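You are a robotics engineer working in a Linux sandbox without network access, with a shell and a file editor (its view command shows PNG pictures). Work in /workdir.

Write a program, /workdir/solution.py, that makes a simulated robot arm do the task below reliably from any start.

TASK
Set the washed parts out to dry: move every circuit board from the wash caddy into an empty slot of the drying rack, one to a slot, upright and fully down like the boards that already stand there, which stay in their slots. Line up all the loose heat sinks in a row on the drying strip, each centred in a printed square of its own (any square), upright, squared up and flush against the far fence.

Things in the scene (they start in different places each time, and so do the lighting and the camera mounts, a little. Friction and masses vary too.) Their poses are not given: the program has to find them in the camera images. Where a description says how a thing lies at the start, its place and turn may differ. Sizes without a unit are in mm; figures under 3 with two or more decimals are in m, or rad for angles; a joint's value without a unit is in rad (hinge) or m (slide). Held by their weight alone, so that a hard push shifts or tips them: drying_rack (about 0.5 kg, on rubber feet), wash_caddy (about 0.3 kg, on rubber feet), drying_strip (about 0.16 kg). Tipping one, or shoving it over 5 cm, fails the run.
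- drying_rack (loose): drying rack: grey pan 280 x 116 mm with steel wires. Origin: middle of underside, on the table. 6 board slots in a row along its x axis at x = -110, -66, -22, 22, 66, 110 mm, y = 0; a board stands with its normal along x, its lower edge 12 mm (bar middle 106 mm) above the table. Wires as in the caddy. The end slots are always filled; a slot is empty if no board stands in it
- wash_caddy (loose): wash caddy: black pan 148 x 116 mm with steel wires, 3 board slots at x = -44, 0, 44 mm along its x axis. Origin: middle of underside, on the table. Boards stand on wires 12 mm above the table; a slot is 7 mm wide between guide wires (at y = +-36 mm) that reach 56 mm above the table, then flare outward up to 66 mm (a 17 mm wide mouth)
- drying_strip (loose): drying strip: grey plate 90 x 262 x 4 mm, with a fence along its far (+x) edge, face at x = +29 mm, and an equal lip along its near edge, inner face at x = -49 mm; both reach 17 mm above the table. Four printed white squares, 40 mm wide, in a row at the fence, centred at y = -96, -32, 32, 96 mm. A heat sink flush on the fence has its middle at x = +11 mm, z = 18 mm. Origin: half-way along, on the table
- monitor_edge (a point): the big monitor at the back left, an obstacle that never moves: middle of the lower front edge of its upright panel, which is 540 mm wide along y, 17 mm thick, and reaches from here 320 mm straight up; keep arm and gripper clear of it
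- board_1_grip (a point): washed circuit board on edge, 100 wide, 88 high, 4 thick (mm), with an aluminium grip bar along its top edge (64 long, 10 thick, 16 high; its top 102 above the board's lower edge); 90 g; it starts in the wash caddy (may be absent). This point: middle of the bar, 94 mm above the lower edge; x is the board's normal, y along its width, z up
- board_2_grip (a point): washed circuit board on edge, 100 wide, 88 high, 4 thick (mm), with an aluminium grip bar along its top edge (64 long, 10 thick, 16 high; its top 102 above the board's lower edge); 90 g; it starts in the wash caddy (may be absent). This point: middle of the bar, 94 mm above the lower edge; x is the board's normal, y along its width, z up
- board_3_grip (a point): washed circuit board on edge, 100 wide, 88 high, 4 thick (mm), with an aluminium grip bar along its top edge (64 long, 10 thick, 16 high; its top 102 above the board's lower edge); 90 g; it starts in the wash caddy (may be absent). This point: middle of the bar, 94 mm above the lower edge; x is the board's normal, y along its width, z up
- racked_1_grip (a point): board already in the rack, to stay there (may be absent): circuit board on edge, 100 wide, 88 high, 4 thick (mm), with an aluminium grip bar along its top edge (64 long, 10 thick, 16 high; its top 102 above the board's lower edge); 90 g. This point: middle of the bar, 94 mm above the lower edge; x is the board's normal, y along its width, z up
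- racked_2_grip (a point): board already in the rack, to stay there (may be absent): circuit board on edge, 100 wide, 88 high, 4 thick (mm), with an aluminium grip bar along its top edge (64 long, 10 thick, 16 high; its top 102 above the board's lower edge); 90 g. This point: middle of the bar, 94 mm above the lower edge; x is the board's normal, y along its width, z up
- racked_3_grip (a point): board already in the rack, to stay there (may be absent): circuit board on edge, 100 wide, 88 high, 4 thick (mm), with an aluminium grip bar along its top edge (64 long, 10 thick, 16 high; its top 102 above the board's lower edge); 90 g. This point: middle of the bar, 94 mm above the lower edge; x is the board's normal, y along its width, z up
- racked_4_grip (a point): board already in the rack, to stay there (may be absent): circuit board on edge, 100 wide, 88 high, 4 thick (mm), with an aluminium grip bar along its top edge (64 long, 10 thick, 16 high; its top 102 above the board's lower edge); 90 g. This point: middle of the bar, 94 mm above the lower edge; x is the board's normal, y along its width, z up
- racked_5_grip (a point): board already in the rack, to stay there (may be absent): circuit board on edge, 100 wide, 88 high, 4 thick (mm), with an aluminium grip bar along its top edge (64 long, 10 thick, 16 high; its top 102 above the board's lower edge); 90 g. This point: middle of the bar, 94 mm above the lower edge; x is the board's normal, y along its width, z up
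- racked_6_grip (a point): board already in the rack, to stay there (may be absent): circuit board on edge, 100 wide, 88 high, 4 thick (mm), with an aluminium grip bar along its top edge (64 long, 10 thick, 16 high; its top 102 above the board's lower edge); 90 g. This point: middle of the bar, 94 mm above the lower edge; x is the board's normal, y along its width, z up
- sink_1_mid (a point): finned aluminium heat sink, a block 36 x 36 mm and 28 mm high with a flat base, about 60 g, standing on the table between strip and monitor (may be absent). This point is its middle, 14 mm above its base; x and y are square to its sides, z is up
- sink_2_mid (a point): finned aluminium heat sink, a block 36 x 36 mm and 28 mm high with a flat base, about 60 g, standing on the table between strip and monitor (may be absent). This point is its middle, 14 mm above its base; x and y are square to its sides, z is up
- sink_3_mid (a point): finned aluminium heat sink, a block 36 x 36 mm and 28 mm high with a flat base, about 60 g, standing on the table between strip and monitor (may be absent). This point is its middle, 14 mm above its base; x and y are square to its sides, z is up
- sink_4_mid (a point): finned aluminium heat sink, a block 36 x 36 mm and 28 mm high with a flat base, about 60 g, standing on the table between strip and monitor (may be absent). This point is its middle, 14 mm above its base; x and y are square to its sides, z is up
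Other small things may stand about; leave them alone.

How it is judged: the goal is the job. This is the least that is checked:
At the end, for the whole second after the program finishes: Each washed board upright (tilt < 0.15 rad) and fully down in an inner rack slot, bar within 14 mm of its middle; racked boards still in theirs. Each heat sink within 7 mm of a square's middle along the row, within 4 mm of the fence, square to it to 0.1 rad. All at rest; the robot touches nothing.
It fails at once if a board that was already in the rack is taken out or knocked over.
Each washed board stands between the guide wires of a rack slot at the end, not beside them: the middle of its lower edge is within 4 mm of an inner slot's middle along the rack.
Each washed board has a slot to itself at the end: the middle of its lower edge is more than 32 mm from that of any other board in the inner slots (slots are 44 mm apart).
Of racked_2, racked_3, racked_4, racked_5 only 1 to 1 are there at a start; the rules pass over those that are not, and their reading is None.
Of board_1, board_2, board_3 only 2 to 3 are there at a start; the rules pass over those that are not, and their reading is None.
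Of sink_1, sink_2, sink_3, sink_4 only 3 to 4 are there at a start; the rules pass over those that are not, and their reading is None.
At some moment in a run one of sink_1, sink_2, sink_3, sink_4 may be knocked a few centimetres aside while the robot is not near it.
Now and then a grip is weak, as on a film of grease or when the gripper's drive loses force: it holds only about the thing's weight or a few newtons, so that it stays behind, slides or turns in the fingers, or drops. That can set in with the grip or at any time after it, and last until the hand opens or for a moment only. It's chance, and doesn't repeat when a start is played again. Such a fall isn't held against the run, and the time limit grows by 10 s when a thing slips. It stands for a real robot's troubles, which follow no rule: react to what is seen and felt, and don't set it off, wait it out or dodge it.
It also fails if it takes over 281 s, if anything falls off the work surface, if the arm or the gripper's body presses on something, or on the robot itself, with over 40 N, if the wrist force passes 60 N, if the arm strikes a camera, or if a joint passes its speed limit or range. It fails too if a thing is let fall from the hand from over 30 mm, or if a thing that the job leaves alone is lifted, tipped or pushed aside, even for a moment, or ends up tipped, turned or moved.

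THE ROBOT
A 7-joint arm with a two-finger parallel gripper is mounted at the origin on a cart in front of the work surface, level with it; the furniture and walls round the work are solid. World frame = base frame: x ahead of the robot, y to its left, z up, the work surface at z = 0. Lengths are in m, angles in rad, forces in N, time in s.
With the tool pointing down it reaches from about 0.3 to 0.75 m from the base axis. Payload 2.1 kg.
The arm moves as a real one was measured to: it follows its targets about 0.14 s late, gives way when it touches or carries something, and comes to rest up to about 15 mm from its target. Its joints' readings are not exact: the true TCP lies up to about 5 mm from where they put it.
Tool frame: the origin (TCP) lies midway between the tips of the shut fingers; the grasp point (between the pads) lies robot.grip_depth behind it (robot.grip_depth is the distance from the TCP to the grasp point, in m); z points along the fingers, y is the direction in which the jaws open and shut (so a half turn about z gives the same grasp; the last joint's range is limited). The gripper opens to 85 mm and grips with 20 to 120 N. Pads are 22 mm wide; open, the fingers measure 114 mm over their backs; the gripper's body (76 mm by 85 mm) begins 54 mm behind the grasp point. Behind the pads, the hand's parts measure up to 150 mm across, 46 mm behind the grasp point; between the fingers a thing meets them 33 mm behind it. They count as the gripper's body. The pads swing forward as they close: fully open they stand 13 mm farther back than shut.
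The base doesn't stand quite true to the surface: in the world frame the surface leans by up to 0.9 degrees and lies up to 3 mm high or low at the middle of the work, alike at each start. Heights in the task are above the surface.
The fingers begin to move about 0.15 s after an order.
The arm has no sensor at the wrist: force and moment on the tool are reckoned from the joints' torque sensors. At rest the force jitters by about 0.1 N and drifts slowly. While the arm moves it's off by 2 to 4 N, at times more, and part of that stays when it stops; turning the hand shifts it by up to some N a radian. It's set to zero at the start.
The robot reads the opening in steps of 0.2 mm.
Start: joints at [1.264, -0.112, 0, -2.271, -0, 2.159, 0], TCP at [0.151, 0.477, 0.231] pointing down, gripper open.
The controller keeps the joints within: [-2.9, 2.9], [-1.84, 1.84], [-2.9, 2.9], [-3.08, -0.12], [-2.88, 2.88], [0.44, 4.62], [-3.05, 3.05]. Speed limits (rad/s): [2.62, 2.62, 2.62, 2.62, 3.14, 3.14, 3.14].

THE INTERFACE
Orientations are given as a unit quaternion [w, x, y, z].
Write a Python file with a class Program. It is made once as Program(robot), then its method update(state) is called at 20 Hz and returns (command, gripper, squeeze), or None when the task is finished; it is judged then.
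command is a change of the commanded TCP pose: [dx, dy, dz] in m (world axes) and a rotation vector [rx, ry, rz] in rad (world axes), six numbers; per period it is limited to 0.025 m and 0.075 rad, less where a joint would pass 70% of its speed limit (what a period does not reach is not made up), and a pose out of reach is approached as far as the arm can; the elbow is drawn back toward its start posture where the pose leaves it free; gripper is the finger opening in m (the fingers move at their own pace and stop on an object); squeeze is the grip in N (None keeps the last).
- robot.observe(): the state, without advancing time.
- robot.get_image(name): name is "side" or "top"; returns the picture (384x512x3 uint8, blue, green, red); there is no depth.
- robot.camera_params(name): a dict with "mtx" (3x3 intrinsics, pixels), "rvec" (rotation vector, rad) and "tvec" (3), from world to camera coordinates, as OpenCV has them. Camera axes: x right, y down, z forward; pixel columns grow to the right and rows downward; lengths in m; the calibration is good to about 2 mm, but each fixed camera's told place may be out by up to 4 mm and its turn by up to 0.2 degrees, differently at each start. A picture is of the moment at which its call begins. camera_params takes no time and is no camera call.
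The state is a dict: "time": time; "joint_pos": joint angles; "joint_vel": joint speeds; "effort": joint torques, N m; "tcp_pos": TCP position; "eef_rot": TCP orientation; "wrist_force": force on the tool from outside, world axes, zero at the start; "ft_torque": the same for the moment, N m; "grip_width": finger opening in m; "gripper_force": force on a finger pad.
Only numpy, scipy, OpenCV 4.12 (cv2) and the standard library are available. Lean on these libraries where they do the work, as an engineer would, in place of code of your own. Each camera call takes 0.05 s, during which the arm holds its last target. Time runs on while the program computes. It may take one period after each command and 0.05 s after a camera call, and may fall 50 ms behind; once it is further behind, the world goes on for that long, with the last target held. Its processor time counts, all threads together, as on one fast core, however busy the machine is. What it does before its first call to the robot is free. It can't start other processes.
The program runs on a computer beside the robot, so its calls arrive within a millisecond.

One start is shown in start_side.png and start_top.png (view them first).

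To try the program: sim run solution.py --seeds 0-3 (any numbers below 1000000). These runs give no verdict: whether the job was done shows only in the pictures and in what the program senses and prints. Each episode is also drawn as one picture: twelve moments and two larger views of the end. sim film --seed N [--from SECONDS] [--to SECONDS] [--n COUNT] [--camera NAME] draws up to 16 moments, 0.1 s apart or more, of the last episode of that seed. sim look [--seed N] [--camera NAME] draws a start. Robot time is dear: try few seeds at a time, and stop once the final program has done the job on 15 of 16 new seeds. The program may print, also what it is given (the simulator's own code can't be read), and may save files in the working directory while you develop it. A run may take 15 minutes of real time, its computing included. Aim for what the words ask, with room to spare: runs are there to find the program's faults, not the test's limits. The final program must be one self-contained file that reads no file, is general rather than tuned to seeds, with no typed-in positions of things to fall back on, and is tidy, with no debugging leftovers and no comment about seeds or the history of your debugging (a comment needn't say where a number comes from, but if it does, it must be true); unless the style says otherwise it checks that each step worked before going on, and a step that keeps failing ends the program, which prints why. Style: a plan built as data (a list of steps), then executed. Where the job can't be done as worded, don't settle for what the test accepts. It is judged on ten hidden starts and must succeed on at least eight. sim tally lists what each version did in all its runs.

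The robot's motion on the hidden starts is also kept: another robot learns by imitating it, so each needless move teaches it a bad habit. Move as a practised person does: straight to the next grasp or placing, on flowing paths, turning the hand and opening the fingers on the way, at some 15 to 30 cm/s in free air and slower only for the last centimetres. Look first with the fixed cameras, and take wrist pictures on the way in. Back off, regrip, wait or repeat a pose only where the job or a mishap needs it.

View /workdir/start_side.png

View /workdir/start_top.png

```bash
cd /workdir; ls -la; sim --help; nproc; python3 -V; python3 -c "import scipy,numpy;print(scipy.__version__,numpy.__version__)"
```

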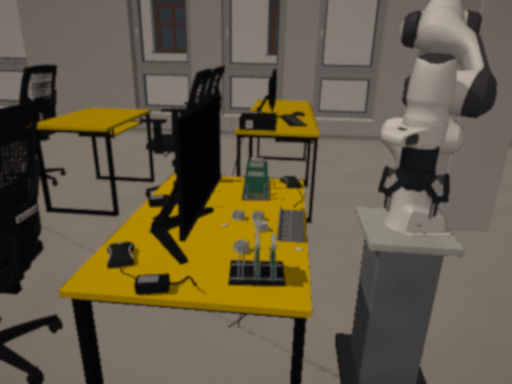

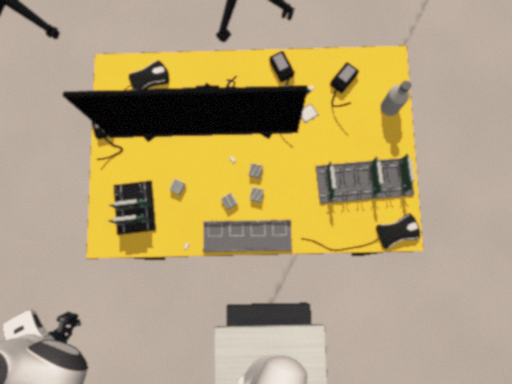

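```text
total 516
drwxr-xr-x  3 agent agent   4096 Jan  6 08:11 .
drwxr-xr-x 23 root  root    4096 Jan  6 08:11 ..
drwxr-xr-x  2 agent agent   4096 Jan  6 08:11 pics
-rw-r--r--  1 agent agent 236014 Jan  1  1970 start_side.png
-rw-r--r--  1 agent agent 276954 Jan  1  1970 start_top.png
usage: sim [-h] {run,look,film,tally} ...

positional arguments:
  {run,look,film,tally}

options:
  -h, --help            show this help message and exit
4
Python 3.13.15
1.16.1 2.3.5
```

```bash
cd /workdir; for c in run look film tally; do sim $c --help; done; ls pics; python3 -c "
import cv2
a=cv2.imread('start_top.png');print(a.shape)
cv2.imwrite('/tmp/t.png',cv2.resize(a[120:270,80:430],None,fx=4.5,fy=4.5,interpolation=cv2.INTER_CUBIC))
a=cv2.imread('start_side.png')
cv2.imwrite('/tmp/s.png',cv2.resize(a[140:310,170:340],None,fx=6,fy=6,interpolation=cv2.INTER_CUBIC))"
```

View /tmp/t.png

View /tmp/s.png

```text
usage: sim run [-h] [--seeds SEEDS] [--film] program

positional arguments:
  program

options:
  -h, --help     show this help message and exit
  --seeds SEEDS
  --film
usage: sim look [-h] [--seed SEED] [--camera CAMERA]

options:
  -h, --help       show this help message and exit
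  --seed SEED
  --camera CAMERA
usage: sim film [-h] [--seed SEED] [--from START] [--to STOP] [--n N]
                [--camera CAMERA]

options:
  -h, --help       show this help message and exit
  --seed SEED
  --from START
  --to STOP
  --n N
  --camera CAMERA
usage: sim tally [-h] [program]

positional arguments:
  program

options:
  -h, --help  show this help message and exit
(384, 512, 3)
```

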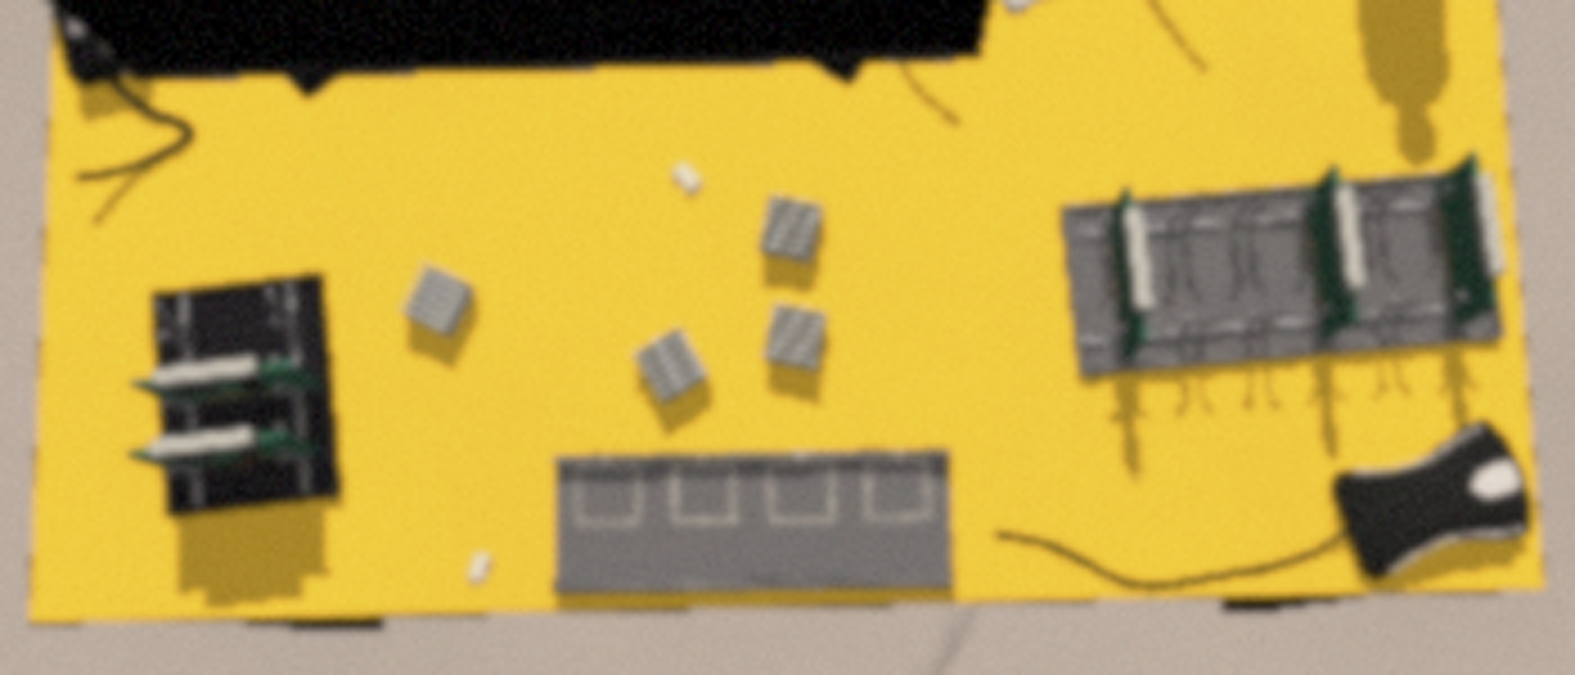

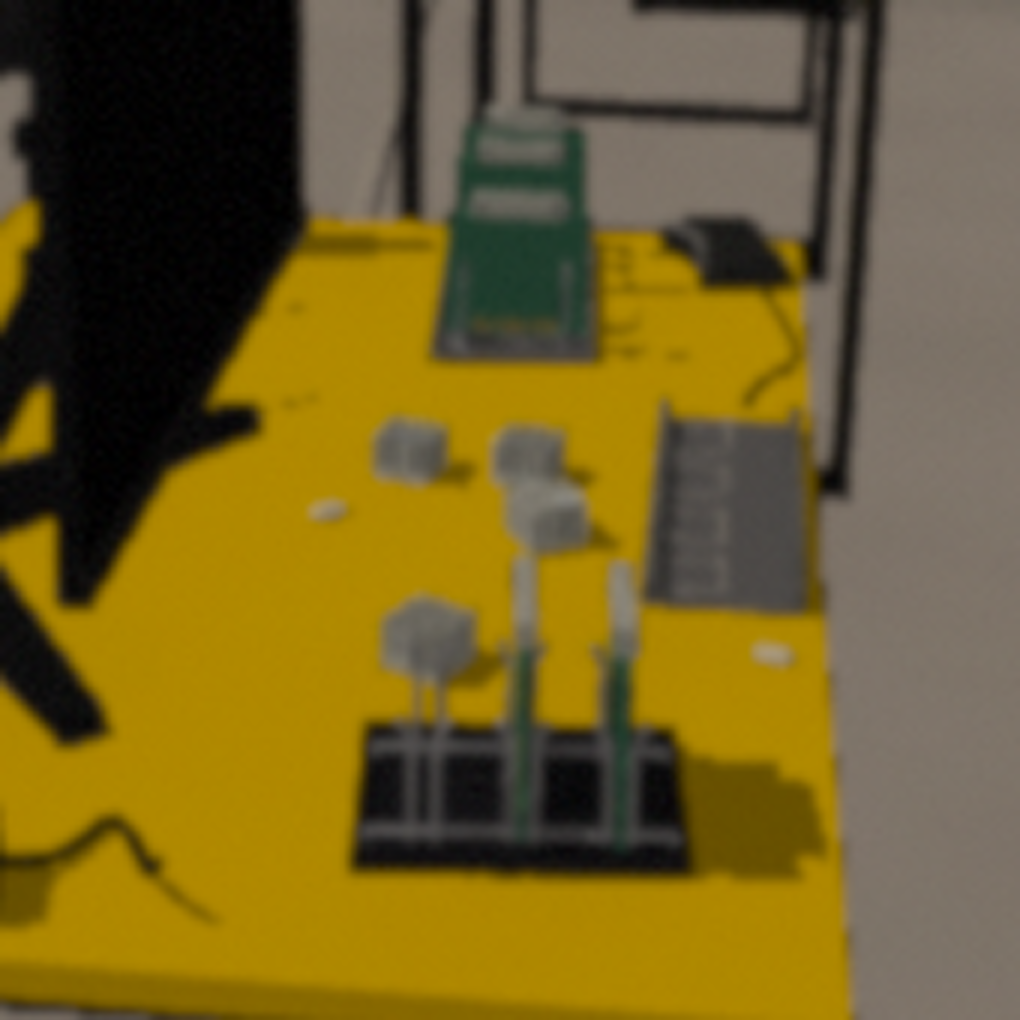

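```bash
cd /workdir; mkdir -p data; cat > dump.py <<'E'
import numpy as np, cv2, pickle, time, os
class Program:
    def __init__(s, robot):
        s.r=robot
        print([a for a in dir(robot) if not a.startswith('_')], robot.grip_depth)
        d={'state':robot.observe()}
        for c in ('top','side'):
            d[c+'_p']=robot.camera_params(c)
            d[c]=[robot.get_image(c) for _ in range(4)]
        print(d['state'],d['top_p'],d['side_p'])
        n=len(os.listdir('/workdir/data'))
        pickle.dump(d,open('/workdir/data/d%02d.pkl'%n,'wb'))
    def update(s,st): return None
E
time sim run dump.py --seeds 0; ls data pics; time sim look --seed 1; sim look --seed 1 --camera top
```

```text
seed 0: ran (1.7 s)
  peaks (forces smoothed over 0.04 s; joint_speed as a share of its limit): {'wrist_N': 0.06, 'joint_speed': 0.0}
  printed:
    ['MotionError', 'camera_params', 'get_image', 'grip_depth', 'observe'] 0.0187
    {'time': 0.0, 'joint_pos': array([ 1.26399704e+00, -1.11025653e-01, -1.09921076e-03, -2.27018984e+00,
            6.40329303e-09,  2.15907055e+00,  5.38173642e-06]), 'joint_vel': array([-0.00173298, -0.00124201, -0.00147215, -0.00018918,  0.00091591,
            0.00302743,  0.00056907]), 'effort': array([-6.52071219e-02, -2.68898043e+01, -1.00052250e-01,  2.28760673e+01,
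            6.56966363e-01,  2.41128969e+00, -2.29939119e-02]), 'tcp_pos': array([0.15156512, 0.47665405, 0.23129279]), 'eef_rot': array([-2.14949624e-05,  8.07172627e-01,  5.90315461e-01, -7.37694785e-05]), 'wrist_force': array([0., 0., 0.]), 'ft_torque': array([-0.00197721, -0.00127893, -0.00297403]), 'gripper_force': 0.0, 'grip_width': 0.08537399999999999} {'mtx': array([[476.56704319,   0.        , 257.91927921],
           [  0.        , 476.56704319, 186.6866855 ],
           [  0.        ,   0.        ,   1.        ]]), 'rvec': array([ 2.13097224, -2.12164235,  0.20050468]), 'tvec': array([0.01890455, 0.56658615, 1.31441357])} {'mtx': array([[383.34891977,   0.        , 250.42034321],
           [  0.        , 383.34891977, 190.31450873],
           [  0.        ,   0.        ,   1.        ]]), 'rvec': array([ 0.10657797, -2.52481078,  1.76854476]), 'tvec': array([0.53934623, 0.10226803, 1.38276942])}
1 run
data:
d00.pkl

pics:
picture: /workdir/pics/look_1.png
picture: /workdir/pics/look_2.png

real	0m7.305s
user	0m0.027s
sys	0m0.000s

real	0m2.589s
user	0m0.007s
sys	0m0.019s
```

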